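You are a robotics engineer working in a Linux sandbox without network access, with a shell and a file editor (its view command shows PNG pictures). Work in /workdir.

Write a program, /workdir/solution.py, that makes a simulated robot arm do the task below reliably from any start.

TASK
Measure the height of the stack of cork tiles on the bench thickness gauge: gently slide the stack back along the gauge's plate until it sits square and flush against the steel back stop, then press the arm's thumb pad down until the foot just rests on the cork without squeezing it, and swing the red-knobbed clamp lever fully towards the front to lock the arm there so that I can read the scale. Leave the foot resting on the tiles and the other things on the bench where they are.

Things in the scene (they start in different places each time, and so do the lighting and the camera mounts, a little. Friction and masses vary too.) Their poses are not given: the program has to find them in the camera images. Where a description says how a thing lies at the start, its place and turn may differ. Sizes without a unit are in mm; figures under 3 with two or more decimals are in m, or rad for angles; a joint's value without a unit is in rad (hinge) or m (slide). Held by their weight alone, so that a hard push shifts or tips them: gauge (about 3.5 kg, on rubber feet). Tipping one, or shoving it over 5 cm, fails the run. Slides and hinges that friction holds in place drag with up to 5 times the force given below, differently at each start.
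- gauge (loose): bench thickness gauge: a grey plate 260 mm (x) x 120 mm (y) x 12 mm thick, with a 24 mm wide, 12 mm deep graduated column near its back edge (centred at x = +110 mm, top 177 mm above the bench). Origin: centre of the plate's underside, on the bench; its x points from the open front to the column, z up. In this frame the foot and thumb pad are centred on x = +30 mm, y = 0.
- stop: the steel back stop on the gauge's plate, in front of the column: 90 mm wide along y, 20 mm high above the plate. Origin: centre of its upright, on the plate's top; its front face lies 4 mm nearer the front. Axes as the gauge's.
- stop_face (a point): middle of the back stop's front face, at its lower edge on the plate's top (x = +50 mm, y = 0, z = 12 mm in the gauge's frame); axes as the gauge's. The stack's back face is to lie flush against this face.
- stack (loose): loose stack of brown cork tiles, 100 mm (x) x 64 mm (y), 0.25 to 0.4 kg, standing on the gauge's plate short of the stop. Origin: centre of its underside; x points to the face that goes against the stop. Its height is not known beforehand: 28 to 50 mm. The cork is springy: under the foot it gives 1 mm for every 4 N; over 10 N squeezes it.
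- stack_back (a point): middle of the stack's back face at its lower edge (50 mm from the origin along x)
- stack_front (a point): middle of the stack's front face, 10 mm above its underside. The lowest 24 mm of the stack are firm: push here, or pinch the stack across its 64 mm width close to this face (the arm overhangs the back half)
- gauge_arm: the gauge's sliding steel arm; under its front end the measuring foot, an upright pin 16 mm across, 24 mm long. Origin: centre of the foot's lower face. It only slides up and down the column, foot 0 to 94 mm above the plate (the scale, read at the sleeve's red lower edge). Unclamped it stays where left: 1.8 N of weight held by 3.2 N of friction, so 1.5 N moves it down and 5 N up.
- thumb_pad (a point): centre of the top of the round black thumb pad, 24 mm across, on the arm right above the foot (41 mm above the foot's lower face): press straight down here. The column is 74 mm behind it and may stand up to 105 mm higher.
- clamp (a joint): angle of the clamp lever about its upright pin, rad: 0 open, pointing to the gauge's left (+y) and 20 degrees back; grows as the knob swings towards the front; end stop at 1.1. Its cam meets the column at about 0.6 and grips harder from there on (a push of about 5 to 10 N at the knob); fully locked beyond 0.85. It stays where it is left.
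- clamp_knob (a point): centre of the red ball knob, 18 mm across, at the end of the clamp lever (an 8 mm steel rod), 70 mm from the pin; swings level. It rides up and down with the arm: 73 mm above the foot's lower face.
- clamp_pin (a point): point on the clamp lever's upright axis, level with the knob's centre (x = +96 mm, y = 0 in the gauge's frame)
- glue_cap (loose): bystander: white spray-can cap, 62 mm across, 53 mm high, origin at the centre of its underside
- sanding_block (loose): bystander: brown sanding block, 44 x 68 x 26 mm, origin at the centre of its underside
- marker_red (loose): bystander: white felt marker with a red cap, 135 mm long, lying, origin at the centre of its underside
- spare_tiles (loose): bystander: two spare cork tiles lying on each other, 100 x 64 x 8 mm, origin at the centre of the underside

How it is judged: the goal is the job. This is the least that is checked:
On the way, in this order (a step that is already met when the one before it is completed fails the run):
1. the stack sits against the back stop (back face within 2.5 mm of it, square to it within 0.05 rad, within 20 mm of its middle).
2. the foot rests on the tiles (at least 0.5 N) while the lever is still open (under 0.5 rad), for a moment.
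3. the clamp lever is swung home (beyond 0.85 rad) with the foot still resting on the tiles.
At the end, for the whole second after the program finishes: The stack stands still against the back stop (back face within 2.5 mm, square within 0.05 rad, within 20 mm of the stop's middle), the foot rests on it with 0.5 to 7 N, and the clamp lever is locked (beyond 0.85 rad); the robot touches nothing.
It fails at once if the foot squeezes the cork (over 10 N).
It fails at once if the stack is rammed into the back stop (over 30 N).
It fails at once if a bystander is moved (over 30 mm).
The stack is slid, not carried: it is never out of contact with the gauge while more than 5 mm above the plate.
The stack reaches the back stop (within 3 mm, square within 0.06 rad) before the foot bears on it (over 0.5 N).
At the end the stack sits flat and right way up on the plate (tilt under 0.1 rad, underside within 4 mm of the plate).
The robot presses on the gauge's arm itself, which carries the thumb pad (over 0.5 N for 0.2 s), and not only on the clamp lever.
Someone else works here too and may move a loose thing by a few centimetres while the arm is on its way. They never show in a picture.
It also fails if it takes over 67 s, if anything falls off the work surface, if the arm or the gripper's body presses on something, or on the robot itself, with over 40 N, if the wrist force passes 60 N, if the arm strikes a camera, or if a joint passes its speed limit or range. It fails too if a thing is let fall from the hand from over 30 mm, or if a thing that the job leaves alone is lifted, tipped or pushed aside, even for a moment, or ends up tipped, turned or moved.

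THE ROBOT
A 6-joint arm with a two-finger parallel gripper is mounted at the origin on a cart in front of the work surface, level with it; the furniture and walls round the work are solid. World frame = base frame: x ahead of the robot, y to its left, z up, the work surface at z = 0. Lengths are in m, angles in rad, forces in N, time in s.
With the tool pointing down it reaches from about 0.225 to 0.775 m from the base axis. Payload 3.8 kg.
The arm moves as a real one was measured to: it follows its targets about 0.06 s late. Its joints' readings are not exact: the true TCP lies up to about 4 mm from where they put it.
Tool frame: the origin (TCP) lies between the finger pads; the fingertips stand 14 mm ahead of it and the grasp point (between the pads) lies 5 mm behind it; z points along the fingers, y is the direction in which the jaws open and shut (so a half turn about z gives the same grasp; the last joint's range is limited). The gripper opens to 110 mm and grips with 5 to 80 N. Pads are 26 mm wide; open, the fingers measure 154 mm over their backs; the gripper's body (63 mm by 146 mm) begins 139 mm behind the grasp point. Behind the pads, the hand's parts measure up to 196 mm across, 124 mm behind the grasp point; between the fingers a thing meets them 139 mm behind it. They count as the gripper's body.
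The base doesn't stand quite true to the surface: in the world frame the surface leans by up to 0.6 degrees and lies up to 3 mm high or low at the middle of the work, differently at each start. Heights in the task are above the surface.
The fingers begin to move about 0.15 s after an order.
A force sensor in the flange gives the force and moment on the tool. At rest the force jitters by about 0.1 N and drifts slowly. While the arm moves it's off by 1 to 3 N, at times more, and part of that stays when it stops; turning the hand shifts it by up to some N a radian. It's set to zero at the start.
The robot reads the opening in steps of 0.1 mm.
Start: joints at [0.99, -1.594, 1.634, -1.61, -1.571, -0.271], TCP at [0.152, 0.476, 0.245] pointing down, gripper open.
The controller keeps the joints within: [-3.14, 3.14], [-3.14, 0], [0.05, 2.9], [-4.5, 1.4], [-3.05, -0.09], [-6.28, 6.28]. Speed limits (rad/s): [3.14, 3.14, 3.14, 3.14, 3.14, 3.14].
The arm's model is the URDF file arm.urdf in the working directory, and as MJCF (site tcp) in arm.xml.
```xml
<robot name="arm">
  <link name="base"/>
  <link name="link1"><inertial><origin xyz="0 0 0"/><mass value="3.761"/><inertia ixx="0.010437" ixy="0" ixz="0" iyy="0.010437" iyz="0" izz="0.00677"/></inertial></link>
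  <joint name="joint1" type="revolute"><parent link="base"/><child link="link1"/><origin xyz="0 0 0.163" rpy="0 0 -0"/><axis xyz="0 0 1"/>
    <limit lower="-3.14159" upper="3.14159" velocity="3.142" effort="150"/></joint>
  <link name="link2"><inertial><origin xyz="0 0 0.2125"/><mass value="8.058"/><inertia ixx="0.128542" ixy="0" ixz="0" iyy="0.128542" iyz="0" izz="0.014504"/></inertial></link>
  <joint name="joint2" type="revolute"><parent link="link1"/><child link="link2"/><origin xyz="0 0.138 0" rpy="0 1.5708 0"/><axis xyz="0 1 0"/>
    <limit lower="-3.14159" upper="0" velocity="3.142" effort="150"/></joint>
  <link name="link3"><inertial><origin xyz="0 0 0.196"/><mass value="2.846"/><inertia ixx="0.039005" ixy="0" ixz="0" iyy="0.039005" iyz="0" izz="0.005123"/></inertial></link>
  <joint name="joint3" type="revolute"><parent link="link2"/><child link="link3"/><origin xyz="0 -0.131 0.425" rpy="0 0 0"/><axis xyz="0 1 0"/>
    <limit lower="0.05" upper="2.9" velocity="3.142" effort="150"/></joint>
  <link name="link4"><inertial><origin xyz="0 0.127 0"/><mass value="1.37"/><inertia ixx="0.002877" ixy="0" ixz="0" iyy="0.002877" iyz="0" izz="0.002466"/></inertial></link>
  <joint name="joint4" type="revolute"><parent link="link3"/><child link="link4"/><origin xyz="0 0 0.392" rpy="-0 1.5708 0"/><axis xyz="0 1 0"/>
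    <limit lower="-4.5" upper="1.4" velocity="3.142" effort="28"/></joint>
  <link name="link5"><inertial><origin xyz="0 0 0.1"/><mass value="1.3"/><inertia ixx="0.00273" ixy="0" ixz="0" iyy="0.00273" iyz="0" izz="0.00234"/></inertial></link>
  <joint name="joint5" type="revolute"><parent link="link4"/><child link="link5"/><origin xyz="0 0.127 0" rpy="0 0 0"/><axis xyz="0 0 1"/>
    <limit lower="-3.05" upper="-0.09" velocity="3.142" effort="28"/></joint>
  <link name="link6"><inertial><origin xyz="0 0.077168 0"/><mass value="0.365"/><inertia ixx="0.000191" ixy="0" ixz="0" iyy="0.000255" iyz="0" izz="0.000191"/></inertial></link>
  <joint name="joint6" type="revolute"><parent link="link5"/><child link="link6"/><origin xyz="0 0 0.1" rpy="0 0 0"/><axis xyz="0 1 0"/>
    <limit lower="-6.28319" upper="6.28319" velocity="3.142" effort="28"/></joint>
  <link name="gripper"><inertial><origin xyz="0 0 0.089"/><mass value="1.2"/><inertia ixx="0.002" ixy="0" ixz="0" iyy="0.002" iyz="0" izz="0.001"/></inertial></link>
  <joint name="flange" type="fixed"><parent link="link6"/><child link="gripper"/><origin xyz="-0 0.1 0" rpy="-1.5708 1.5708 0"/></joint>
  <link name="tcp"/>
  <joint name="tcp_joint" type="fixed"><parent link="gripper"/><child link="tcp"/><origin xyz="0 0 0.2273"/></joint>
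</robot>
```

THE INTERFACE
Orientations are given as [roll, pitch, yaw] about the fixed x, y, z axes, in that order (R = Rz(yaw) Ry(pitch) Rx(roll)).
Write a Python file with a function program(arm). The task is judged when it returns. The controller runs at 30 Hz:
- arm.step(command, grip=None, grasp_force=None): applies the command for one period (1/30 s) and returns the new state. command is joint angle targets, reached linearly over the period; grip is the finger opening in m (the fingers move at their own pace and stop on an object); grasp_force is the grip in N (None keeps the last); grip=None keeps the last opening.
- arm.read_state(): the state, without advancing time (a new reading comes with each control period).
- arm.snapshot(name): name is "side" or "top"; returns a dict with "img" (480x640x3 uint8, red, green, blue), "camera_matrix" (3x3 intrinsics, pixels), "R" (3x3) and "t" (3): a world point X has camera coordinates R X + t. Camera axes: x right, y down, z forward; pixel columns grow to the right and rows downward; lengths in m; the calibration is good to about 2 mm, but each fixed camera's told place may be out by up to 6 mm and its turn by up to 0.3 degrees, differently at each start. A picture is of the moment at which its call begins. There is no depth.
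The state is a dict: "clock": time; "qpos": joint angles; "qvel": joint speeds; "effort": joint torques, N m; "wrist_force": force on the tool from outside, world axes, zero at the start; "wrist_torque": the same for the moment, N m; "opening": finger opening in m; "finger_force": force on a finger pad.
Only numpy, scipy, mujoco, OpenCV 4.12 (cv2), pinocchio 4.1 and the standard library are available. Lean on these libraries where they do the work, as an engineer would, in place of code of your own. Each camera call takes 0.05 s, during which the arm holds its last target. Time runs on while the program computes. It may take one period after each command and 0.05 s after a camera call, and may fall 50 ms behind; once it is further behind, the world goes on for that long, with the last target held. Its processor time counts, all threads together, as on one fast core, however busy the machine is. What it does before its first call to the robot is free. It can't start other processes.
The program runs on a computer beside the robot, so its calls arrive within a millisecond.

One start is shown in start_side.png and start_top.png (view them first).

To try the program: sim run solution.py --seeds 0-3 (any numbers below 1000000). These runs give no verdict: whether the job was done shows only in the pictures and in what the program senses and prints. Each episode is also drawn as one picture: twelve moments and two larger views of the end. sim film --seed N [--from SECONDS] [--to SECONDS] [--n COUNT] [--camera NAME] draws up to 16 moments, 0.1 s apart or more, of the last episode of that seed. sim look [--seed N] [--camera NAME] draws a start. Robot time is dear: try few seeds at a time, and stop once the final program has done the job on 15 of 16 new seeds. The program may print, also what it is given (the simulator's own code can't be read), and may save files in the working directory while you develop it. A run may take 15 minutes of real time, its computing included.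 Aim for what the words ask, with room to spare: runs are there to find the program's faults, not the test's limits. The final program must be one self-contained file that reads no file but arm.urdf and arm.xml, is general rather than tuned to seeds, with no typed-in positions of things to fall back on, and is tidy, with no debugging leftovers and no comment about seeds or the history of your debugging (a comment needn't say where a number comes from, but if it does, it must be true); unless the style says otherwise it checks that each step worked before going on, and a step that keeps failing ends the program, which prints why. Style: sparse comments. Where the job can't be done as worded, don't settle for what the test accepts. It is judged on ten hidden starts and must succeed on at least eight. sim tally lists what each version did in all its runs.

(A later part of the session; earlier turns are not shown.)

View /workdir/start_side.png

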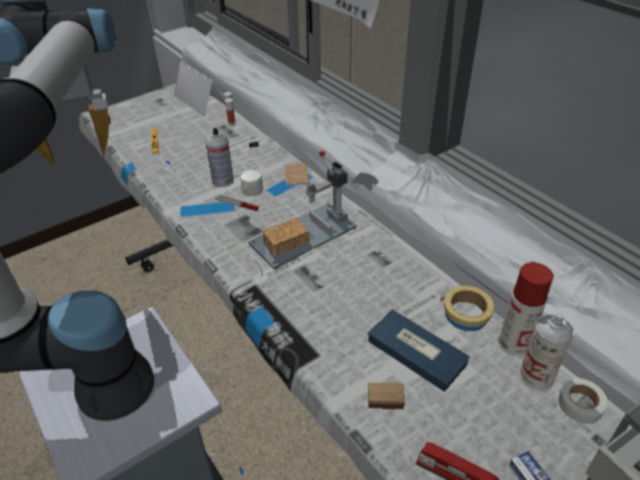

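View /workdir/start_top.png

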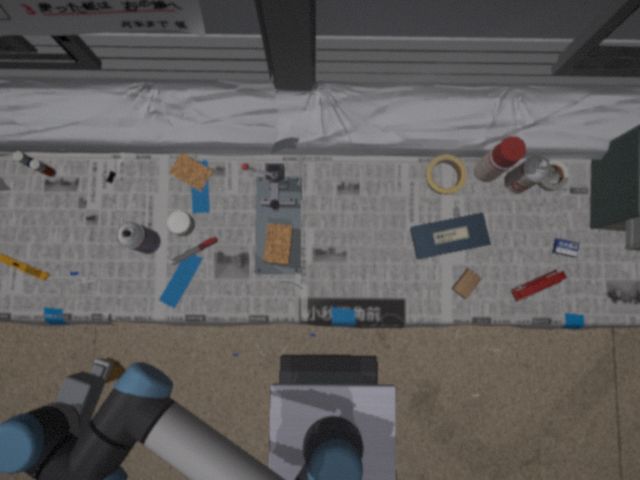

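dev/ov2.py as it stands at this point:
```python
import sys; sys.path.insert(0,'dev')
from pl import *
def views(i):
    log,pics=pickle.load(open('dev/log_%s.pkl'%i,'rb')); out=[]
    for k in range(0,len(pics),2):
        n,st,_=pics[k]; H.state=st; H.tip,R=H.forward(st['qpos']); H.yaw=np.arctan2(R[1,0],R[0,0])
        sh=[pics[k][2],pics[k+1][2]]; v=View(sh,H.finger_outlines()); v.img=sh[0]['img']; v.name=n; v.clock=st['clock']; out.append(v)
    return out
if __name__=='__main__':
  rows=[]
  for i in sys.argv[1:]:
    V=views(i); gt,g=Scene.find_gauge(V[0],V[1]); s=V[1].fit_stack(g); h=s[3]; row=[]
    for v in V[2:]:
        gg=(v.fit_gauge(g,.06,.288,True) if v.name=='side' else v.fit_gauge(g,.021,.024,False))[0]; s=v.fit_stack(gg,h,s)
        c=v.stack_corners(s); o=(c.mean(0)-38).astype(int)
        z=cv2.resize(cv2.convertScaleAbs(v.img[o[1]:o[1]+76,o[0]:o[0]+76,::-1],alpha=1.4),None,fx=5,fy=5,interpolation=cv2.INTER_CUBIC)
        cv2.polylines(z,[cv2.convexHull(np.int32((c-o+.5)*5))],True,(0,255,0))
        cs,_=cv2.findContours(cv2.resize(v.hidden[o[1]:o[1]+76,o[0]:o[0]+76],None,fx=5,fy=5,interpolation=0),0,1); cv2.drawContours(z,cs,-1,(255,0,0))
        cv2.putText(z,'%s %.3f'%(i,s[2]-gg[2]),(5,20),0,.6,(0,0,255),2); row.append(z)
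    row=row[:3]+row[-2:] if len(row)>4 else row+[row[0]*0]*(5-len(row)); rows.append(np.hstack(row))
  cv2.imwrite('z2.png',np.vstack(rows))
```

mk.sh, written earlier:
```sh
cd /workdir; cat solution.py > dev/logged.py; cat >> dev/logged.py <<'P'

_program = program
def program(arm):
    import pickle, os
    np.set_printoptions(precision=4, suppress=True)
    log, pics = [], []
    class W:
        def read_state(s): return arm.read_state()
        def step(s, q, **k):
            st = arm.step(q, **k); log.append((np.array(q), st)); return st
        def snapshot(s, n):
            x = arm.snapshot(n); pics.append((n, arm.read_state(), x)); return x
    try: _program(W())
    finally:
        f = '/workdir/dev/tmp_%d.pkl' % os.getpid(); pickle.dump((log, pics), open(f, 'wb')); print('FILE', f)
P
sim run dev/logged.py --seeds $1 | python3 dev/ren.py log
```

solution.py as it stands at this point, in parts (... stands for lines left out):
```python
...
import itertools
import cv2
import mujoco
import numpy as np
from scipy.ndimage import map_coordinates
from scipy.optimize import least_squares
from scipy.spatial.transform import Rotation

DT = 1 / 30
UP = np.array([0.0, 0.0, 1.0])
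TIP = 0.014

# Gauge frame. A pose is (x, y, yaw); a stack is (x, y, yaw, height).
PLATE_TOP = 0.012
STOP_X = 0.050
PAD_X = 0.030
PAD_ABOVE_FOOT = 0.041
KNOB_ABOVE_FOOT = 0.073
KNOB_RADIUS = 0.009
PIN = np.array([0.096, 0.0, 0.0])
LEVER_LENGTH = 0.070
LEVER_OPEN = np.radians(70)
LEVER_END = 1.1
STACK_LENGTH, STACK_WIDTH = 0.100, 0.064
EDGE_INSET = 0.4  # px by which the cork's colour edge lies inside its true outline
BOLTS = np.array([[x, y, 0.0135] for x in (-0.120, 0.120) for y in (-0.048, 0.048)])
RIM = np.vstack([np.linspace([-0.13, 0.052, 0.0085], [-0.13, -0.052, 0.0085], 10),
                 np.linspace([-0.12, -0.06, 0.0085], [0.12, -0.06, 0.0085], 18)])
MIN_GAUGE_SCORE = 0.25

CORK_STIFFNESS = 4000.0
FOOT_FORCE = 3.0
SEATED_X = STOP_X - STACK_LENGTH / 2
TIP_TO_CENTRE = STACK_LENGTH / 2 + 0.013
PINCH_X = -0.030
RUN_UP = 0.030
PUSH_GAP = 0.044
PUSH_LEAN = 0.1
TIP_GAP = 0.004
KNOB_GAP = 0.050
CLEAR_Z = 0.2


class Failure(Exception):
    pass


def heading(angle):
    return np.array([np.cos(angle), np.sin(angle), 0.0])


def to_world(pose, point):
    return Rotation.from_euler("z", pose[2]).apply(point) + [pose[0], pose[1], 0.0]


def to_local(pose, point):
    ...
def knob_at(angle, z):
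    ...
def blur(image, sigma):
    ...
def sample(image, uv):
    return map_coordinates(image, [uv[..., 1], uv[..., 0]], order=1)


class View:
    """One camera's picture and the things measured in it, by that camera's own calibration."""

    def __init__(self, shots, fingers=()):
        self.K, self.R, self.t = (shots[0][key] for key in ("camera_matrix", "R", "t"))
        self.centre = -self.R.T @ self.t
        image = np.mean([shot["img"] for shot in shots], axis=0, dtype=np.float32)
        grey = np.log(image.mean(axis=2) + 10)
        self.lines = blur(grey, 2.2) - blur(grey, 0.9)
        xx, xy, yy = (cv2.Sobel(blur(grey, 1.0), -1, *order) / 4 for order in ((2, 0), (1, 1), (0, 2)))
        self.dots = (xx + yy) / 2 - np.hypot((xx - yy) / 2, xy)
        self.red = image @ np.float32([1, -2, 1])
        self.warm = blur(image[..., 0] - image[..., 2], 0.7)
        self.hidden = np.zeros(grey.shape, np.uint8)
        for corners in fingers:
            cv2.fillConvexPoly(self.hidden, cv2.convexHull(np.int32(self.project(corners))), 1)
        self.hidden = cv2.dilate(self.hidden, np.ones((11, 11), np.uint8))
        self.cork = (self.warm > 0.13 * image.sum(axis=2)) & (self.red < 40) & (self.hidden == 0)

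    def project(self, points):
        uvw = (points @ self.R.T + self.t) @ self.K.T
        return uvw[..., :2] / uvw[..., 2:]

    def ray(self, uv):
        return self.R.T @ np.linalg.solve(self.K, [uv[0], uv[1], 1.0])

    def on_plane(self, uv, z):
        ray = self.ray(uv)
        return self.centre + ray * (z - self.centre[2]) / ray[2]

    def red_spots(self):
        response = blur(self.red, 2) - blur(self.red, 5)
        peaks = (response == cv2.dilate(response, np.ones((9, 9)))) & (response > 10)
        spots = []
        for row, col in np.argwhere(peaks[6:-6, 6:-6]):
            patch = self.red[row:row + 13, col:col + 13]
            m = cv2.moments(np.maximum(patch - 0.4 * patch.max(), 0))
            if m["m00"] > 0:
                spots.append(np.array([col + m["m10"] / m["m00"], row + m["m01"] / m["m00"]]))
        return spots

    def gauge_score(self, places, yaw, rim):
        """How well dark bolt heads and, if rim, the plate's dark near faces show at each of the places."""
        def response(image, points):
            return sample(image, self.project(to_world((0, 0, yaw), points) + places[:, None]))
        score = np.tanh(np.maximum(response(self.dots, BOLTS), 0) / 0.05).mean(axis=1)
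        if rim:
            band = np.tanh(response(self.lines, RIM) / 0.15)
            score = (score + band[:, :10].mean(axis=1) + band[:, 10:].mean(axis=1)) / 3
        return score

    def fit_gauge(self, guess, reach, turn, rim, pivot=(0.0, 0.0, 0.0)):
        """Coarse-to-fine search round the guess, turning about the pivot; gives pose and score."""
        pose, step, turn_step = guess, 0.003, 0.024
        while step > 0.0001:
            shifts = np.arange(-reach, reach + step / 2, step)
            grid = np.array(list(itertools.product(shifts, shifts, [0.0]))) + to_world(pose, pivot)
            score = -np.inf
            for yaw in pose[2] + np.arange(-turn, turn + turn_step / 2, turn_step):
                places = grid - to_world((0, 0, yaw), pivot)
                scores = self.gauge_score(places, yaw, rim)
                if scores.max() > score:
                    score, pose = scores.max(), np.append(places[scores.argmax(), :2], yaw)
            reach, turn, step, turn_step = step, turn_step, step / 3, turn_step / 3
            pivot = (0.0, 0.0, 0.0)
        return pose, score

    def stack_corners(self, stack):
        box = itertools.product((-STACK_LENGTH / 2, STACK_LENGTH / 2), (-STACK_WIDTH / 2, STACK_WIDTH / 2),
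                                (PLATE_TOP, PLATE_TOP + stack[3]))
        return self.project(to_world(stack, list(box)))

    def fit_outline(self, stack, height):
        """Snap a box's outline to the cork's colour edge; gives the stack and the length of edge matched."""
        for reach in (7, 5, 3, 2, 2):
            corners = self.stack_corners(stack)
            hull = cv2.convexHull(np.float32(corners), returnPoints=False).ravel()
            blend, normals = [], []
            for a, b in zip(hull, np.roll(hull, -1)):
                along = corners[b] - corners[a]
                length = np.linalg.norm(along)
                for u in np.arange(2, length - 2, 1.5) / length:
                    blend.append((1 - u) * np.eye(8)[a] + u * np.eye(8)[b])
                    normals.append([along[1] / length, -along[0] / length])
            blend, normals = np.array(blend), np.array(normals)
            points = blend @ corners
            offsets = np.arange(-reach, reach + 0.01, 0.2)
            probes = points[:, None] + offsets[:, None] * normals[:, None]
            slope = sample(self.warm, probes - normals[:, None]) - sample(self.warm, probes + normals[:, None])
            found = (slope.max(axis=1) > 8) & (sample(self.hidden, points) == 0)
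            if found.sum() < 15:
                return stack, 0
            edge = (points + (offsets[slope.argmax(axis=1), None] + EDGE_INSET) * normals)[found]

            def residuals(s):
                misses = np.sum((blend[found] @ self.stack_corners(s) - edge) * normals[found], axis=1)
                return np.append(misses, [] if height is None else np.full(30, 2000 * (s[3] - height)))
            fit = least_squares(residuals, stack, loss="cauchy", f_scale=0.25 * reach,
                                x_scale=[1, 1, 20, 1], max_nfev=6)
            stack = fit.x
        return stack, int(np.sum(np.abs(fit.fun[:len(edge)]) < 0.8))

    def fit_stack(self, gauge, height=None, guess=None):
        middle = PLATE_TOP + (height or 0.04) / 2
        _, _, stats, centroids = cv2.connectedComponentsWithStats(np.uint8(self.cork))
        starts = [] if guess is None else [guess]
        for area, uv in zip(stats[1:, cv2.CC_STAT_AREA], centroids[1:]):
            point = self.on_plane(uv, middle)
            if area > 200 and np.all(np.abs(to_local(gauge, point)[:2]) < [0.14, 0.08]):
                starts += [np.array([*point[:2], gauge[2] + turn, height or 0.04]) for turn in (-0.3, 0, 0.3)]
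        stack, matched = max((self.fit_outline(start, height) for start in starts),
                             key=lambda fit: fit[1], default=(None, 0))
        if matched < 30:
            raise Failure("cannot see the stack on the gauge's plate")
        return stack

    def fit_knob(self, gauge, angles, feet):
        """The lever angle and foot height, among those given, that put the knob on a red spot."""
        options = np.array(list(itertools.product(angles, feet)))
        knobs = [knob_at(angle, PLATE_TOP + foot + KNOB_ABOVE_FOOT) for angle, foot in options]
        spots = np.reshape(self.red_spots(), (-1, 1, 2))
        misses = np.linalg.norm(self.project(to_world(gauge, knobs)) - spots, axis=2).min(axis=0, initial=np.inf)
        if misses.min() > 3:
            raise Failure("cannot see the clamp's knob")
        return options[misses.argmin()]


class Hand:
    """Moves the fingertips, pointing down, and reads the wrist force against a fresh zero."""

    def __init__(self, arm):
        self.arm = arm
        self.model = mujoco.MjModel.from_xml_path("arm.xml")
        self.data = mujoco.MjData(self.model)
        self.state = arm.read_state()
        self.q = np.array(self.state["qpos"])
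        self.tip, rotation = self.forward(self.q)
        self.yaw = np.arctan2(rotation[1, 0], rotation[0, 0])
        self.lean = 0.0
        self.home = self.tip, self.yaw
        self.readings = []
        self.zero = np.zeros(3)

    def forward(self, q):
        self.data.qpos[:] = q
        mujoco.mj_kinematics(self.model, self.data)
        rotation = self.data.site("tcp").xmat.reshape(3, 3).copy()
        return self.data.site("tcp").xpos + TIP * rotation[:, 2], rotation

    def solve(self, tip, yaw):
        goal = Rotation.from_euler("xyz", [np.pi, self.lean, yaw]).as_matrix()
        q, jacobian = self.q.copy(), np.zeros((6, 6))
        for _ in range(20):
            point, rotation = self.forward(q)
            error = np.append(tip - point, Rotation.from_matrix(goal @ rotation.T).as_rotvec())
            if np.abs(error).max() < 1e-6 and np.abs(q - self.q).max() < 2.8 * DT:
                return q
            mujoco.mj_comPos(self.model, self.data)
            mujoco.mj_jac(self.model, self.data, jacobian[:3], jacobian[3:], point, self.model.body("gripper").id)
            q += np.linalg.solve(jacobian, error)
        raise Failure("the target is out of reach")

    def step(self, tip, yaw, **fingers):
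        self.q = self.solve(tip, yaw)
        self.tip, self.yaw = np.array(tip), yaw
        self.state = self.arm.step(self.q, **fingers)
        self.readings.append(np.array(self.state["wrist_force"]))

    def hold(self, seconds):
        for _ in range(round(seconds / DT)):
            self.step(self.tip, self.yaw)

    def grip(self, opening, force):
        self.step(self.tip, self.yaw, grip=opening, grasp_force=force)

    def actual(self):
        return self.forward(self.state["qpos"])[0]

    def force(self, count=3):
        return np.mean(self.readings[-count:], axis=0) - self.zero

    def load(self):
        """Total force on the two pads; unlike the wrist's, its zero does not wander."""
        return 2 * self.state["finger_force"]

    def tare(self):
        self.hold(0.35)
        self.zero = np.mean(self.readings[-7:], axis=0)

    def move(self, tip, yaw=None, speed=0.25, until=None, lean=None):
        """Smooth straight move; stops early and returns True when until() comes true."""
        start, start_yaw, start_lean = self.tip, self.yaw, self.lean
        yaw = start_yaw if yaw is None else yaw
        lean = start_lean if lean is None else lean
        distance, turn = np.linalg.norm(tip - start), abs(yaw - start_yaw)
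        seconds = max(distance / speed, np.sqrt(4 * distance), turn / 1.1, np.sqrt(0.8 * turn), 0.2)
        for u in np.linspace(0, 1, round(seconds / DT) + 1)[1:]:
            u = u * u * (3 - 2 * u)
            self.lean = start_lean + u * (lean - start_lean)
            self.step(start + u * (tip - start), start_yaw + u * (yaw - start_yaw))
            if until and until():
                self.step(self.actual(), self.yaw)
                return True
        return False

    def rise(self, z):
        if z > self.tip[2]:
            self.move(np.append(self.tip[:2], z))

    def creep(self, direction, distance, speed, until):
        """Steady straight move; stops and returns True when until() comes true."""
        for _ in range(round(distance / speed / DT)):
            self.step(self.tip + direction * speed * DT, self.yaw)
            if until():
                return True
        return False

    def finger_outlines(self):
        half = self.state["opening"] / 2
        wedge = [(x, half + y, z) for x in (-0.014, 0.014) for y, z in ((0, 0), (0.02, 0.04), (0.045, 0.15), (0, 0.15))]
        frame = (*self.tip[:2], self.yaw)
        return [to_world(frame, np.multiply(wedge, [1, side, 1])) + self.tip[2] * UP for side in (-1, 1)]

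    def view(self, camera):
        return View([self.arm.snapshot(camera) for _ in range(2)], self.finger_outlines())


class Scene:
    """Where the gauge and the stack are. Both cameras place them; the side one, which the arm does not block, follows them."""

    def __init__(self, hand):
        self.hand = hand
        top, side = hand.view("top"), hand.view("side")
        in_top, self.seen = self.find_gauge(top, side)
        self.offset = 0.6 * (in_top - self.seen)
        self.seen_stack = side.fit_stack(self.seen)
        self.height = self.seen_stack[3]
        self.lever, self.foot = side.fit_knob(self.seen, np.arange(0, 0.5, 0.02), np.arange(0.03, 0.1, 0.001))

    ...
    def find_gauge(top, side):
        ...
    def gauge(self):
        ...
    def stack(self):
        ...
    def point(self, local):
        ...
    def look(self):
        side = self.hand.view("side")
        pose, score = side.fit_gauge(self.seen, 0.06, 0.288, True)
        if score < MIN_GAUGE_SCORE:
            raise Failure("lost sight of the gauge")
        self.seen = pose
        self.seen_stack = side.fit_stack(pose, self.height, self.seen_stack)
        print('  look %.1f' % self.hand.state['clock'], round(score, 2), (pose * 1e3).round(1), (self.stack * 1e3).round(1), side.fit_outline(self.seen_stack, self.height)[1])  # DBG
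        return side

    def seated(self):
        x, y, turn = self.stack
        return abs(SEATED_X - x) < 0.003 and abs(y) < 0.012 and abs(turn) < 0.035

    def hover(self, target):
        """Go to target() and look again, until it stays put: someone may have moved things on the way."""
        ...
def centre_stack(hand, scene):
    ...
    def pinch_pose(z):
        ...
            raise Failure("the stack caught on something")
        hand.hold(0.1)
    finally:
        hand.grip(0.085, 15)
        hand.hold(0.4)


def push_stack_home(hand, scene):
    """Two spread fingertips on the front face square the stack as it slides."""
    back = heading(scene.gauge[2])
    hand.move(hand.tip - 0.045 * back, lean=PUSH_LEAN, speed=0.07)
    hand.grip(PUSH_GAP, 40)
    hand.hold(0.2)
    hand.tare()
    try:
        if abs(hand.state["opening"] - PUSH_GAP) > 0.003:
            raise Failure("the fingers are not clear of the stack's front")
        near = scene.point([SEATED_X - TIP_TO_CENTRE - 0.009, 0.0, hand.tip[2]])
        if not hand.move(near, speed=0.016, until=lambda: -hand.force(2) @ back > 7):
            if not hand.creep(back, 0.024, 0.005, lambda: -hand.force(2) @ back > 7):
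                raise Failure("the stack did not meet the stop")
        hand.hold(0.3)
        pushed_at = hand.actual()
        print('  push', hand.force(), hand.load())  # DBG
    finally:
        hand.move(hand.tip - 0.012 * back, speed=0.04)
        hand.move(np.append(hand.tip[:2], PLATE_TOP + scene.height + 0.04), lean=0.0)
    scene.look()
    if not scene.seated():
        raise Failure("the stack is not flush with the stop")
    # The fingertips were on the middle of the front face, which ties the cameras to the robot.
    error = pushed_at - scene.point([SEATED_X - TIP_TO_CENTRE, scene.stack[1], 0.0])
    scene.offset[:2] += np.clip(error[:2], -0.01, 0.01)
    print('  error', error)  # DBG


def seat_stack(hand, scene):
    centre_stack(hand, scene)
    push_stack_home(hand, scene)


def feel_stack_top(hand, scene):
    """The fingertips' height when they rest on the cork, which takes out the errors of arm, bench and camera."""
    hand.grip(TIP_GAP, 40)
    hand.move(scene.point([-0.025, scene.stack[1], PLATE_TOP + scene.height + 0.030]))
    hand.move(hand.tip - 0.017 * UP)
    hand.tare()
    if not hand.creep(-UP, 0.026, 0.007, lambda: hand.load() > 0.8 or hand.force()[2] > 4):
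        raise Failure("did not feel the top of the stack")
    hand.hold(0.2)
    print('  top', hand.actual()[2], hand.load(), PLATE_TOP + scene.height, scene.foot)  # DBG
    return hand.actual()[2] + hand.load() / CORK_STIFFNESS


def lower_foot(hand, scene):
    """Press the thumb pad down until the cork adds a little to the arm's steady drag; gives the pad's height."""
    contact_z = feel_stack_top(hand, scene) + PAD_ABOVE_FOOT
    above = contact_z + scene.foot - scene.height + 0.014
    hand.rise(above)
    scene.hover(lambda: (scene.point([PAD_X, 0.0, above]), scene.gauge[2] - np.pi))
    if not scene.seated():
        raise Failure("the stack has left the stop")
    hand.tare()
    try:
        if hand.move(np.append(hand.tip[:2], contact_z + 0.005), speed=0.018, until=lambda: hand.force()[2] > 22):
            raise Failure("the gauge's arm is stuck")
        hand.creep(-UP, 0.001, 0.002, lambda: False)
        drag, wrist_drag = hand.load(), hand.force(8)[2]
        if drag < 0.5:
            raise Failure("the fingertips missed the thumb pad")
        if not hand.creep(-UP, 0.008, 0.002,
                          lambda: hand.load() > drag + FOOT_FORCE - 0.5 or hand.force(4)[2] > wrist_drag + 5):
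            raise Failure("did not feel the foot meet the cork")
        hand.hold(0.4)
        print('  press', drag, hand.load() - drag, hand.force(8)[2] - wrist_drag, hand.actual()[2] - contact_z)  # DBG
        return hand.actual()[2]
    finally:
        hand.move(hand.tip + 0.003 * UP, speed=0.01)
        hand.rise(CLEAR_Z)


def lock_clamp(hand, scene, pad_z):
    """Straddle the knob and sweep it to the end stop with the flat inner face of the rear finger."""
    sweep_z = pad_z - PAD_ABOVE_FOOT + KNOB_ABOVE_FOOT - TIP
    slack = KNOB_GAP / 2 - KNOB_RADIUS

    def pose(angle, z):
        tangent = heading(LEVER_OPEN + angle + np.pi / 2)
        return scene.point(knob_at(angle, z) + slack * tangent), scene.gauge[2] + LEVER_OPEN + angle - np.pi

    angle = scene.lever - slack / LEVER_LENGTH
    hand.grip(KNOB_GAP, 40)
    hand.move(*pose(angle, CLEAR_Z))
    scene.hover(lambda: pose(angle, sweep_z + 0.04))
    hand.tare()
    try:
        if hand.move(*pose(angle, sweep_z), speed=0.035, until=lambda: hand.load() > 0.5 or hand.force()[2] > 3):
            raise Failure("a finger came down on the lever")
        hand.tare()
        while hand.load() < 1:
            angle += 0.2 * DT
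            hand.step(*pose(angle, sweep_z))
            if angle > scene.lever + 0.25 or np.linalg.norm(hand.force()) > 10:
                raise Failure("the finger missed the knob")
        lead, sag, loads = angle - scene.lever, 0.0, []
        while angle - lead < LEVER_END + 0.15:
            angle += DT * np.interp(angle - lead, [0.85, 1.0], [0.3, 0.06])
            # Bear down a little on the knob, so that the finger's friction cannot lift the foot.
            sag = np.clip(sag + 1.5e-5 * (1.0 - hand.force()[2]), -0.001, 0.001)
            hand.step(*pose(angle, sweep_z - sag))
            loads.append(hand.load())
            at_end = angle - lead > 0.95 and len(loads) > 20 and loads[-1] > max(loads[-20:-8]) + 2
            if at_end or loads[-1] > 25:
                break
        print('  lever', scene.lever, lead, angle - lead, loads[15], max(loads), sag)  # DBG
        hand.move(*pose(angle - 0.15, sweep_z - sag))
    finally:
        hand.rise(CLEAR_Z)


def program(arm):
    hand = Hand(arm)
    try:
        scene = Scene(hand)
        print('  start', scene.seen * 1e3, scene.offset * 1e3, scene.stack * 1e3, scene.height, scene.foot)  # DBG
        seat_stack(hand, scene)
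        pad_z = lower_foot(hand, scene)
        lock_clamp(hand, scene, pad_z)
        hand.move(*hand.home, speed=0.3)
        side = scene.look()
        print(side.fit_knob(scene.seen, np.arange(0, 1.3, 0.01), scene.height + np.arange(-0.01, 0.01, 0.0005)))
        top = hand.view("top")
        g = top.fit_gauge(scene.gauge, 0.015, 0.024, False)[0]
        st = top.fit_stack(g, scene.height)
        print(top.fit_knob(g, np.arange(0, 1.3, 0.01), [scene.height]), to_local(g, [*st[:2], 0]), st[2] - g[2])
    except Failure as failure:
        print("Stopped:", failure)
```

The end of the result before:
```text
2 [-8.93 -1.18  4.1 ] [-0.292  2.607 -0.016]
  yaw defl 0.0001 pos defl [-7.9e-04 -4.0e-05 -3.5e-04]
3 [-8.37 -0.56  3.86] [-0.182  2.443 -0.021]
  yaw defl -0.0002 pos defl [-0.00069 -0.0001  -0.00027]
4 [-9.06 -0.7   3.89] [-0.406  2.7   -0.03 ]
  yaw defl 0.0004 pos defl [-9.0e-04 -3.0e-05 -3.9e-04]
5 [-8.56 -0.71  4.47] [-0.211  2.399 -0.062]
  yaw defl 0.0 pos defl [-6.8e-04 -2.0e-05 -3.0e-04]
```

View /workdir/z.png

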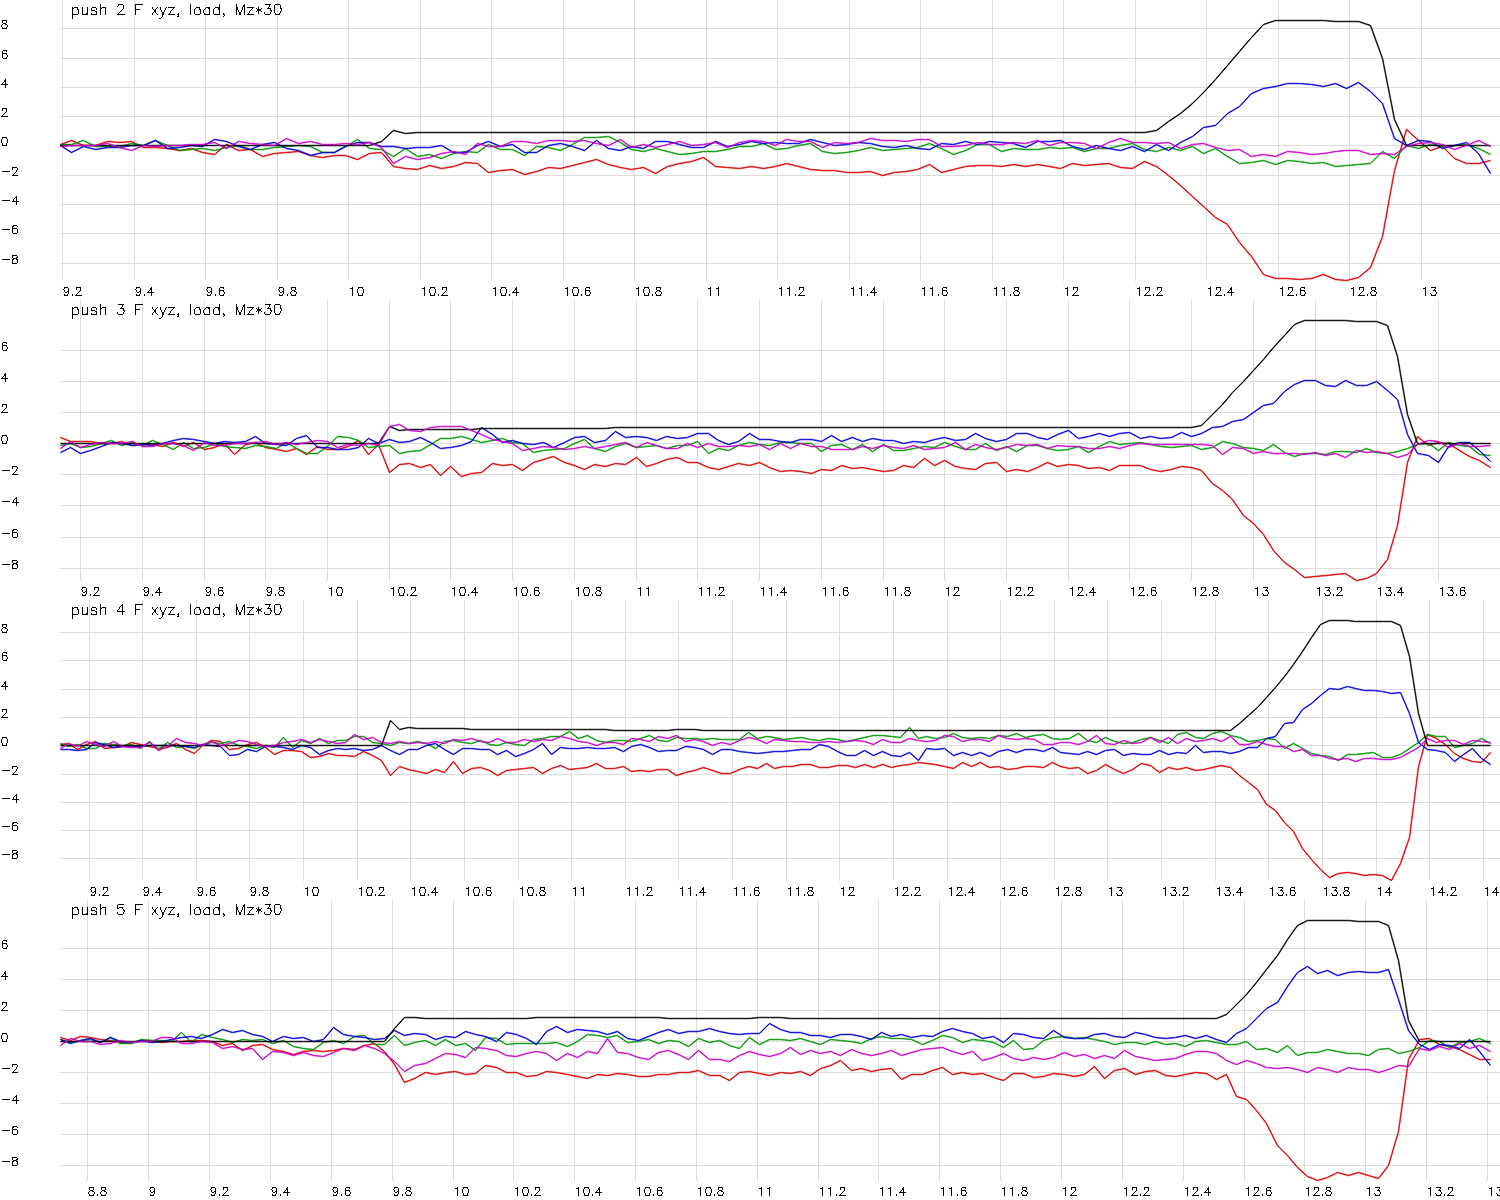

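```bash
cd /workdir; cat > dev/margin.py <<'E'
import sys; sys.path.insert(0,'dev')
from ov2 import *
def margin(v,g):
    g,s=v.fit_gauge(g,.006,.024,True); sh=np.arange(-.06,.061,.003); grid=np.array(list(itertools.product(sh,sh,[0.])))+[*g[:2],0]; b=0
    for dy in np.arange(-.288,.3,.024):
        sc=v.gauge_score(grid,g[2]+dy,True); far=(np.linalg.norm(grid[:,:2]-g[:2],axis=1)>.008)|(abs(dy)>.06); b=max(b,sc[far].max())
    return '%.2f/%.2f'%(s,b)
if __name__=='__main__':
  for i in range(16):
    d=pickle.load(open('dev/snap_%d.pkl'%i,'rb')); T,S=[View([x[n] for x in d[:2]]) for n in('top','side')]
    gt,gs=Scene.find_gauge(T,S); print(i,margin(S,gs),round(gs[2]-gt[2],4),end=' | ')
    if i==15:
        o=[]
        for v,g,n in((T,gt,'top'),(S,gs,'side')):
            gx,gy=np.meshgrid(np.arange(-.16,.16,.0004),np.arange(.09,-.09,-.0004)); uv=v.project(to_world(g,np.c_[gx.ravel(),gy.ravel(),gx.ravel()*0+.0125])).reshape(*gx.shape,2).astype('f4')
            im=cv2.remap(d[0][n]['img'][...,::-1].copy(),uv[...,0],uv[...,1],cv2.INTER_CUBIC); cv2.rectangle(im,(75,75),(725,375),(0,255,0)); o.append(im)
        cv2.imwrite('z.png',np.hstack(o))
  print()
  for i in range(6):
    V=views(i); g=Scene.find_gauge(V[0],V[1])[1]; print(i,[margin(v,g) for v in V if v.name=='side'])
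E
python3 dev/margin.py
```

View /workdir/z.png

```text
0 0.65/0.33 0.0071 | 1 0.58/0.31 -0.0044 | 2 0.60/0.34 0.0062 | 3 0.79/0.47 0.0053 | 4 0.58/0.32 -0.0036 | 5 0.66/0.42 0.0071 | 6 0.72/0.48 -0.0098 | 7 0.62/0.39 -0.0009 | 8 0.69/0.29 -0.0009 | 9 0.71/0.29 0.0027 | 10 0.44/0.26 -0.0044 | 11 0.50/0.27 0.0071 | 12 0.60/0.33 0.0089 | 13 0.70/0.29 0.0018 | 14 0.66/0.33 0.0062 | 15 0.54/0.37 -0.0178 | 
0 ['0.65/0.33', '0.60/0.33', '0.59/0.29', '0.62/0.32', '0.58/0.31', '0.57/0.29']
1 ['0.58/0.31', '0.50/0.29', '0.60/0.31', '0.56/0.34', '0.59/0.30', '0.60/0.31']
2 ['0.60/0.34', '0.60/0.34', '0.62/0.31', '0.63/0.33', '0.63/0.30', '0.64/0.30']
3 ['0.79/0.47', '0.74/0.46', '0.75/0.45', '0.75/0.44', '0.66/0.42', '0.76/0.46']
4 ['0.58/0.32', '0.55/0.27', '0.52/0.29', '0.55/0.26']
5 ['0.66/0.42', '0.65/0.41', '0.67/0.42', '0.63/0.41', '0.66/0.42', '0.65/0.42']
```

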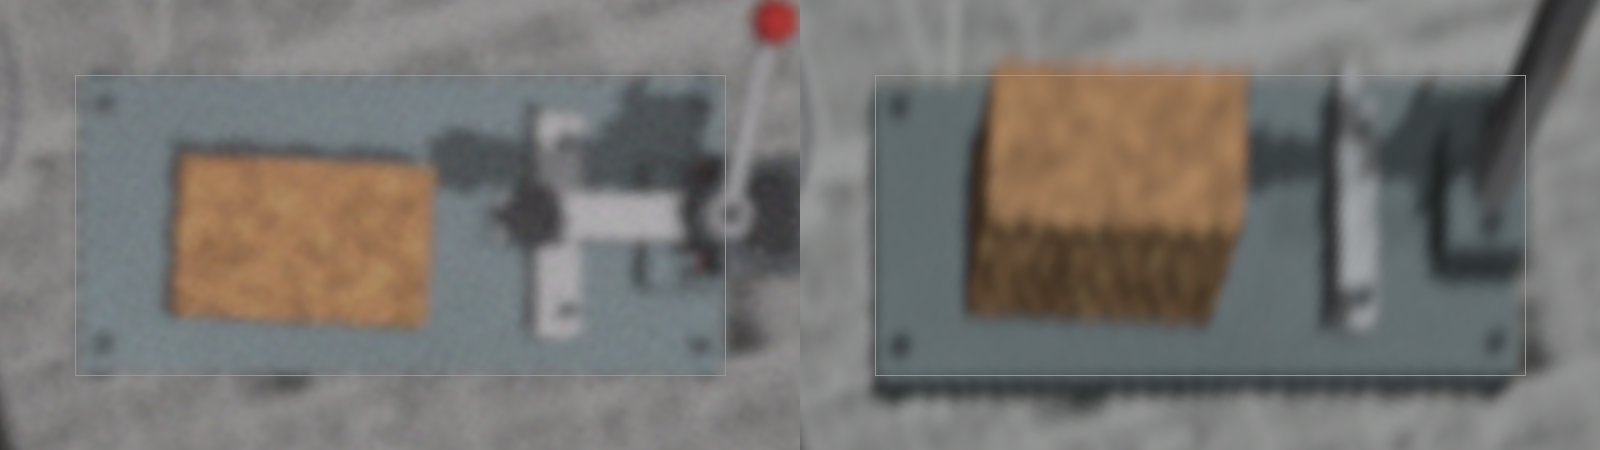

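```bash
cd /workdir; python3 - <<'E'
import sys,pickle; sys.path.insert(0,'.')
from solution import *
for i in range(16):
    d=pickle.load(open('dev/snap_%d.pkl'%i,'rb')); T,S=[View([x[n] for x in d[:2]]) for n in('top','side')]
    gt,gs=Scene.find_gauge(T,S); s=S.fit_stack(gs); c=S.warm/d[0]['side']['img'].sum(2)
    m=np.zeros(c.shape,'u1'); cv2.fillConvexPoly(m,cv2.convexHull(np.int32(S.stack_corners(s))),1); k=np.ones((7,7))
    ring=(cv2.dilate(m,k,iterations=4)>0)&(cv2.dilate(m,k)==0); inn=cv2.erode(m,k)>0
    kn=S.project(to_world(gs,knob_at(*(lambda a,f:(a,f+.085))(*S.fit_knob(gs,np.arange(0,.5,.02),np.arange(.03,.1,.001))))))
    print(i,'cork',np.percentile(c[inn],[5,50]).round(2),'ring',np.percentile(c[ring],[50,95]).round(2),'median',np.median(c).round(2),'red in cork',np.percentile(S.red[inn],95).round(),'knob',sample(blur(S.red,2)-blur(S.red,5),kn[None]).round())
E
```

```text
0 cork [0.17 0.18] ring [-0.03 -0.  ] median -0.01 red in cork 2.0 knob [40.]
1 cork [0.2  0.21] ring [0.01 0.02] median 0.01 red in cork 6.0 knob [49.]
2 cork [0.18 0.19] ring [-0.01 -0.  ] median -0.01 red in cork 3.0 knob [37.]
3 cork [0.18 0.19] ring [-0.01  0.  ] median -0.01 red in cork 7.0 knob [45.]
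4 cork [0.13 0.17] ring [-0. -0.] median -0.0 red in cork 2.0 knob [39.]
5 cork [0.18 0.19] ring [-0.01 -0.  ] median -0.0 red in cork 4.0 knob [54.]
6 cork [0.18 0.18] ring [-0.03 -0.  ] median -0.02 red in cork -2.0 knob [47.]
7 cork [0.16 0.17] ring [-0.02  0.  ] median -0.01 red in cork 0.0 knob [42.]
8 cork [0.14 0.18] ring [-0. -0.] median -0.0 red in cork 1.0 knob [42.]
9 cork [0.14 0.17] ring [-0.02  0.  ] median -0.01 red in cork 3.0 knob [36.]
10 cork [0.11 0.15] ring [0.01 0.02] median 0.01 red in cork -1.0 knob [37.]
11 cork [0.11 0.15] ring [-0.01  0.  ] median -0.01 red in cork 2.0 knob [30.]
12 cork [0.17 0.19] ring [-0.01 -0.  ] median -0.01 red in cork 10.0 knob [36.]
13 cork [0.18 0.18] ring [-0.01 -0.  ] median -0.01 red in cork 0.0 knob [44.]
14 cork [0.19 0.2 ] ring [-0.    0.01] median 0.0 red in cork 2.0 knob [53.]
15 cork [0.18 0.19] ring [-0.01 -0.  ] median -0.01 red in cork 4.0 knob [48.]
<stdin>:5: RuntimeWarning: divide by zero encountered in divide
```

```bash
cd /workdir; python3 - <<'E'
s=open('solution.py').read()
s=''.join(l for l in s.splitlines(True) if '# DBG' not in l)
s=s.replace("self.warm > 0.13 *","self.warm > 0.08 *")
a=s.index('DT = 1 / 30'); b=s.index('class Failure')
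s=s[:a]+'''DT = 1 / 30
UP = np.array([0.0, 0.0, 1.0])
TCP_TO_TIP = 0.014
FINGER_WIDTH = 0.026

# Gauge frame. A pose is (x, y, yaw); a stack is (x, y, yaw, height).
PLATE_TOP = 0.012
STOP_X = 0.050
PAD_X = 0.030
PAD_ABOVE_FOOT = 0.041
KNOB_ABOVE_FOOT = 0.073
KNOB_RADIUS = 0.009
PIN = np.array([0.096, 0.0, 0.0])
LEVER_LENGTH = 0.070
LEVER_OPEN = np.radians(70)
LEVER_END = 1.1
STACK_LENGTH, STACK_WIDTH = 0.100, 0.064
CORK_STIFFNESS = 4000.0
SEATED_X = STOP_X - STACK_LENGTH / 2

BOLTS = np.array([[x, y, 0.0135] for x in (-0.120, 0.120) for y in (-0.048, 0.048)])
RIMS = (np.linspace([-0.13, 0.052, 0.0085], [-0.13, -0.052, 0.0085], 10),
        np.linspace([-0.12, -0.06, 0.0085], [0.12, -0.06, 0.0085], 18))
MIN_GAUGE_SCORE = 0.25
EDGE_INSET = 0.4  # px by which the cork's colour edge lies inside its outline

CLEAR_Z = 0.2
PINCH_X = -0.030
PUSH_X = -(STACK_LENGTH + FINGER_WIDTH) / 2
RUN_UP = 0.030
PUSH_GAP = 0.044
PUSH_LEAN = 0.1
PRESS_GAP = 0.004
KNOB_GAP = 0.050
SEAT_FORCE = 7.0
FOOT_FORCE = 2.8
MAX_KNOB_FORCE = 18.0
LAST_RETRY_TIME = 55.0


'''+s[b:]
s=s.replace("+ TIP * rotation","+ TCP_TO_TIP * rotation")
a=s.index('        score = np.tanh(np.maximum'); b=s.index('    def fit_gauge')
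s=s[:a]+'''        cues = [np.maximum(response(self.dots, BOLTS), 0) / 0.05]
        if rim:
            cues += [response(self.lines, face) / 0.15 for face in RIMS]
        return np.mean([np.tanh(cue).mean(axis=1) for cue in cues], axis=0)

'''+s[b:]
s=s.replace("self.move(np.append(self.tip[:2], z))","self.move(np.append(self.tip[:2], z), lean=0.0)")
s=s.replace("def creep(self, direction, distance, speed, until):","def creep(self, direction, distance, speed, until=None):").replace("            if until():\n","            if until and until():\n")
s=s.replace("self.offset = 0.6 *","self.offset = 0.65 *")
s=s.replace('"""Where the gauge and the stack are. Both cameras place them; the side one, which the arm does not block, follows them."""','"""Both cameras place the gauge and the stack; the side one, which the arm leaves clear, follows them."""')
s=s.replace('''        wedge = [(x, half + y, z) for x in (-0.014, 0.014) for y, z in ((0, 0), (0.02, 0.04), (0.045, 0.15), (0, 0.15))]
''','''        profile = (0, 0), (0.02, 0.04), (0.045, 0.15), (0, 0.15)
        wedge = [(x, half + y, z) for x in (-FINGER_WIDTH / 2, FINGER_WIDTH / 2) for y, z in profile]
''')
s=s.replace("return abs(SEATED_X - x) < 0.003 and abs(y) < 0.012 and abs(turn) < 0.035","return abs(SEATED_X - x) < 0.004 and abs(y) < 0.016 and abs(turn) < 0.05")
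a=s.index('def push_stack_home')
s=s[:a]+'''def push_stack_home(hand, scene):
    """Two spread fingertips, low on the front face, square the stack as it slides."""
    back = heading(scene.gauge[2])

    def pressing():
        return hand.load() > SEAT_FORCE or -hand.force(2) @ back > SEAT_FORCE + 4

    hand.move(hand.tip - 0.045 * back, lean=PUSH_LEAN, speed=0.07)
    hand.grip(PUSH_GAP, 20)
    hand.hold(0.2)
    hand.tare()
    if hand.state["opening"] > PUSH_GAP + 0.005:
        hand.grip(0.11, 20)
        hand.hold(0.5)
        raise Failure("the fingers are not clear of the stack's front")
    near = scene.point([SEATED_X + PUSH_X - 0.009, 0.0, hand.tip[2]])
    met = hand.move(near, speed=0.016, until=pressing) or hand.creep(back, 0.024, 0.005, pressing)
    hand.hold(0.3)
    pushed_at = hand.actual()
    hand.move(hand.tip - 0.012 * back, speed=0.04)
    hand.rise(PLATE_TOP + scene.height + 0.04)
    if not met:
        raise Failure("the stack did not meet the stop")
    scene.look()
    # The fingertips were on the middle of the front face, which ties the cameras to the robot.
    error = pushed_at - scene.point(to_world(scene.stack, [PUSH_X, 0.0, 0.0]))
    if np.linalg.norm(error[:2]) < 0.016:
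        scene.offset[:2] += error[:2]
    if not scene.seated():
        raise Failure("the stack is not flush with the stop")


def seat_stack(hand, scene):
    centre_stack(hand, scene)
    push_stack_home(hand, scene)
    print("Stack seated:", scene.describe_stack())


def feel_stack_top(hand, scene):
    """The fingertips' height when they rest on the cork, which takes out the errors of arm, bench and camera."""
    hand.grip(PRESS_GAP, 40)
    hand.move(scene.point([SEATED_X - 0.025, scene.stack[1], PLATE_TOP + scene.height + 0.030]))
    hand.move(hand.tip - 0.017 * UP)
    hand.tare()
    if not hand.creep(-UP, 0.028, 0.007, lambda: hand.load() > 0.8 or hand.force()[2] > 4):
        raise Failure("did not feel the top of the stack")
    hand.hold(0.2)
    return hand.actual()[2] + hand.load() / CORK_STIFFNESS


def lower_foot(hand, scene):
    """Press the thumb pad down until the cork adds a little to the arm's steady drag; gives the foot's height."""
    if not scene.seated():
        seat_stack(hand, scene)
    contact_z = feel_stack_top(hand, scene) + PAD_ABOVE_FOOT
    above = contact_z + scene.foot - scene.height + 0.014
    hand.rise(above)
    scene.hover(lambda: (scene.point([PAD_X, 0.0, above]), scene.gauge[2] - np.pi))
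    if not scene.seated():
        raise Failure("the stack has left the stop")
    hand.tare()
    if hand.move(np.append(hand.tip[:2], contact_z + 0.005), speed=0.018, until=lambda: hand.force()[2] > 22):
        raise Failure("the gauge's arm is stuck")
    hand.creep(-UP, 0.001, 0.002)
    drag, wrist_drag = hand.load(), hand.force(8)[2]
    if drag < 0.5:
        raise Failure("the fingertips missed the thumb pad")

    def resting():
        return hand.load() > drag + FOOT_FORCE or hand.force(4)[2] > wrist_drag + FOOT_FORCE + 2.5

    if not hand.creep(-UP, 0.011, 0.002, resting):
        raise Failure("did not feel the foot meet the cork")
    hand.hold(0.4)
    foot_force, foot_z = hand.load() - drag, hand.actual()[2] - PAD_ABOVE_FOOT
    hand.move(hand.tip + 0.003 * UP, speed=0.01)
    hand.rise(CLEAR_Z)
    if not 1 < foot_force < 6:
        raise Failure(f"the foot bears on the cork with {foot_force:.1f} N")
    print(f"Foot resting with {foot_force:.1f} N (the arm dragged with {drag:.1f} N)")
    return foot_z


def swing_lever(hand, scene, foot_z):
    """Straddle the knob and sweep it to the end stop with the flat inner face of the rear finger."""
    sweep_z = foot_z + KNOB_ABOVE_FOOT - TCP_TO_TIP
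    slack = KNOB_GAP / 2 - KNOB_RADIUS

    def pose(angle, z):
        tangent = heading(LEVER_OPEN + angle + np.pi / 2)
        return scene.point(knob_at(angle, z) + slack * tangent), scene.gauge[2] + LEVER_OPEN + angle - np.pi

    angle = scene.lever - slack / LEVER_LENGTH
    hand.grip(KNOB_GAP, 40)
    scene.hover(lambda: pose(angle, CLEAR_Z))
    hand.move(*pose(angle, sweep_z + 0.04), speed=0.1)
    hand.tare()
    if hand.move(*pose(angle, sweep_z), speed=0.035, until=lambda: hand.load() > 0.5 or hand.force()[2] > 4):
        raise Failure("a finger came down on the lever")
    hand.tare()
    while hand.load() < 0.7:
        angle += 0.2 * DT
        hand.step(*pose(angle, sweep_z))
        if angle > scene.lever + 0.25 or np.linalg.norm(hand.force()) > 10:
            raise Failure("the finger missed the knob")
    lead, sag, loads = angle - scene.lever, 0.0, []
    while angle - lead < LEVER_END + 0.15:
        angle += DT * np.interp(angle - lead, [0.85, 1.0], [0.3, 0.06])
        # Bear down a little on the knob, so that the finger's friction cannot lift the foot.
        sag = np.clip(sag + 1.5e-5 * (1.0 - hand.force()[2]), -0.001, 0.001)
        hand.step(*pose(angle, sweep_z - sag))
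        loads.append(hand.load())
        at_end = angle - lead > 0.95 and len(loads) > 20 and loads[-1] > max(loads[-20:-8]) + 2
        if at_end or loads[-1] > MAX_KNOB_FORCE:
            break
    hand.move(*pose(angle - 0.15, sweep_z - sag))
    hand.rise(CLEAR_Z)
    print(f"Lever swung to {angle - lead:.2f} rad with up to {max(loads):.1f} N")


def lock_clamp(hand, scene, foot_z):
    swing_lever(hand, scene, foot_z)
    hand.move(*hand.home, speed=0.3)
    scene.read_clamp()
    if scene.lever < LEVER_END - 0.1:
        raise Failure(f"the lever stands at only {scene.lever:.2f} rad")


def attempt(step, hand, scene, *args):
    for tries_left in (2, 1, 0):
        try:
            return step(hand, scene, *args)
        except Failure as failure:
            if not tries_left or hand.state["clock"] > LAST_RETRY_TIME:
                raise
            print("Trying again:", failure)
            hand.rise(CLEAR_Z)
            scene.look()


def program(arm):
    hand = Hand(arm)
    try:
        scene = Scene(hand)
        attempt(seat_stack, hand, scene)
        foot_z = attempt(lower_foot, hand, scene)
        attempt(lock_clamp, hand, scene, foot_z)
        if not scene.seated():
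            raise Failure("the stack has shifted: " + scene.describe_stack())
        if abs(scene.foot - scene.height) > 0.008:
            raise Failure("the foot is no longer on the stack")
        print(f"Locked at {scene.lever:.2f} rad; stack {scene.describe_stack()}. "
              f"The scale should read about {1000 * scene.height:.0f} mm.")
    except Failure as failure:
        print("Stopped:", failure)
        hand.rise(CLEAR_Z)
'''
s=s.replace('''    def seated(self):''','''    def read_clamp(self):
        """Lever angle and foot height once the foot is down; needs the arm out of the top camera's way."""
        side, top = self.look(), self.hand.view("top")
        in_top, _ = top.fit_gauge(self.gauge, 0.018, 0.024, False)
        self.lever, _ = top.fit_knob(in_top, np.arange(0, LEVER_END + 0.1, 0.01), [self.height])
        _, self.foot = side.fit_knob(self.seen, [self.lever], np.arange(0.0, 0.1, 0.0005))

    def describe_stack(self):
        x, y, turn = self.stack
        return f"{1000 * (SEATED_X - x):.1f} mm from the stop, {1000 * y:.1f} mm off centre, turned {turn:.3f} rad"

    def seated(self):''')
s=s.replace('''        self.seen = pose
''','''        shift = np.linalg.norm((pose - self.seen)[:2])
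        if shift > 0.005:
            print(f"The gauge has moved by {1000 * shift:.0f} mm")
        self.seen = pose
''')
open('solution.py','w').write(s)
E
sed -i 's/^_program = program/_look = Scene.look\ndef look(self):\n    r = _look(self); print("   look %.1f" % self.hand.state["clock"], (self.seen*1e3).round(1), (self.stack*1e3).round(1), (self.offset*1e3).round(1), round(self.foot-self.height,4)); return r\nScene.look = look\n_program = program/' dev/mk.sh
bash dev/mk.sh 4,7,10,13 2>&1 | grep -v drawn
```

```text
seed 4: ran (41.48 s, 1.15 s of it while the program computed)
  peaks (forces smoothed over 0.04 s; joint_speed as a share of its limit): {'wrist_N': 9.97, 'joint_speed': 0.49}
  printed:
       look 2.9 [ 535.1  134.6 -257.8] [-62.5  14.8  14.4] [-1.6  1.7  2.3] 0.0382
       look 14.9 [ 534.6  134.6 -255.1] [ -1.1   1.4 -19.8] [-1.6  1.7  2.3] 0.0382
    Stack seated: 1.1 mm from the stop, 1.4 mm off centre, turned -0.020 rad
       look 19.4 [ 534.4  134.6 -254.2] [ -0.5   1.2 -33.3] [ 1.5 -1.6  2.3] 0.0382
    Foot resting with 3.0 N (the arm dragged with 1.4 N)
       look 28.4 [ 533.5  134.8 -256.9] [  0.2   0.7 -27.3] [ 1.5 -1.6  2.3] 0.0382
    Lever swung to 1.10 rad with up to 9.9 N
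       look 39.8 [ 533.8  134.4 -257.8] [  0.    1.6 -32.6] [ 1.5 -1.6  2.3] 0.0382
    Locked at 1.09 rad; stack -0.0 mm from the stop, 1.6 mm off centre, turned -0.033 rad. The scale should read about 47 mm.
seed 7: ran (39.71 s, 1.11 s of it while the program computed)
  peaks (forces smoothed over 0.04 s; joint_speed as a share of its limit): {'wrist_N': 9.47, 'joint_speed': 0.49}
  printed:
       look 2.7 [ 520.1  214.6 -167.1] [-51.    7.4 127. ] [ 3.2 -2.6  0.6] 0.0405
       look 12.9 [ 520.1  213.9 -161.8] [-2.8  8.  -8.1] [ 3.2 -2.6  0.6] 0.0405
    Stack seated: 2.8 mm from the stop, 8.0 mm off centre, turned -0.008 rad
       look 17.3 [ 518.   214.2 -163.6] [-0.6  5.9 -3.9] [  1.5 -10.    0.6] 0.0405
    Foot resting with 3.0 N (the arm dragged with 1.4 N)
       look 26.3 [ 518.   214.6 -159.1] [  0.2   6.4 -34. ] [  1.5 -10.    0.6] 0.0405
    Lever swung to 1.10 rad with up to 8.9 N
       look 38.0 [ 517.4  213.2 -161.8] [  0.4   8.9 -19.7] [  1.5 -10.    0.6] 0.0405
    Locked at 1.06 rad; stack -0.4 mm from the stop, 8.9 mm off centre, turned -0.020 rad. The scale should read about 44 mm.
seed 10: ran (42.7 s, 1.1 s of it while the program computed)
  peaks (forces smoothed over 0.04 s; joint_speed as a share of its limit): {'wrist_N': 9.18, 'joint_speed': 0.48}
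  printed:
       look 3.2 [ 533.5   64.6 -216. ] [ -67.    -7.6 -116. ] [ 0.4 -4.2  2.9] 0.0554
       look 14.4 [ 534.4   64.4 -218.7] [-2.4  7.5 -7.6] [ 0.4 -4.2  2.9] 0.0554
    Stack seated: 2.4 mm from the stop, 7.5 mm off centre, turned -0.008 rad
       look 19.1 [ 533.7   65.  -217.8] [-1.6  6.5 -8.1] [ -0.7 -12.3   2.9] 0.0554
    Foot resting with 3.0 N (the arm dragged with 1.4 N)
       look 29.2 [ 533.4   64.1 -218.7] [-1.1  7.4 -8.3] [ -0.7 -12.3   2.9] 0.0554
    Lever swung to 1.11 rad with up to 8.5 N
       look 41.0 [ 533.    64.1 -220.4] [ -0.6   7.8 -13.6] [ -0.7 -12.3   2.9] 0.0554
    Locked at 1.11 rad; stack 0.6 mm from the stop, 7.8 mm off centre, turned -0.014 rad. The scale should read about 38 mm.
seed 13: ran (42.81 s, 1.48 s of it while the program computed)
  peaks (forces smoothed over 0.04 s; joint_speed as a share of its limit): {'wrist_N': 14.13, 'joint_speed': 0.47}
  printed:
       look 3.9 [ 597.6    0.4 -151.1] [ -55.     8.5 -137.6] [ 5.2  1.7 -1.2] 0.0451
       look 14.3 [ 598.     0.2 -148.4] [ -2.5   2.2 -21.3] [ 5.2  1.7 -1.2] 0.0451
    Stack seated: 2.5 mm from the stop, 2.2 mm off centre, turned -0.021 rad
       look 19.2 [ 596.7    0.2 -144. ] [ -1.3   1.2 -25.6] [ 3.  -1.3 -1.2] 0.0451
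    Foot resting with 3.1 N (the arm dragged with 1.4 N)
       look 28.5 [ 597.6    0.2 -146.7] [ -1.9   1.1 -35.7] [ 3.  -1.3 -1.2] 0.0451
    Lever swung to 1.10 rad with up to 13.9 N
       look 41.1 [ 596.1   -0.6 -144. ] [ -0.1   3.2 -29.6] [ 3.  -1.3 -1.2] 0.0451
    Locked at 1.09 rad; stack 0.1 mm from the stop, 3.2 mm off centre, turned -0.030 rad. The scale should read about 47 mm.
4 run
```

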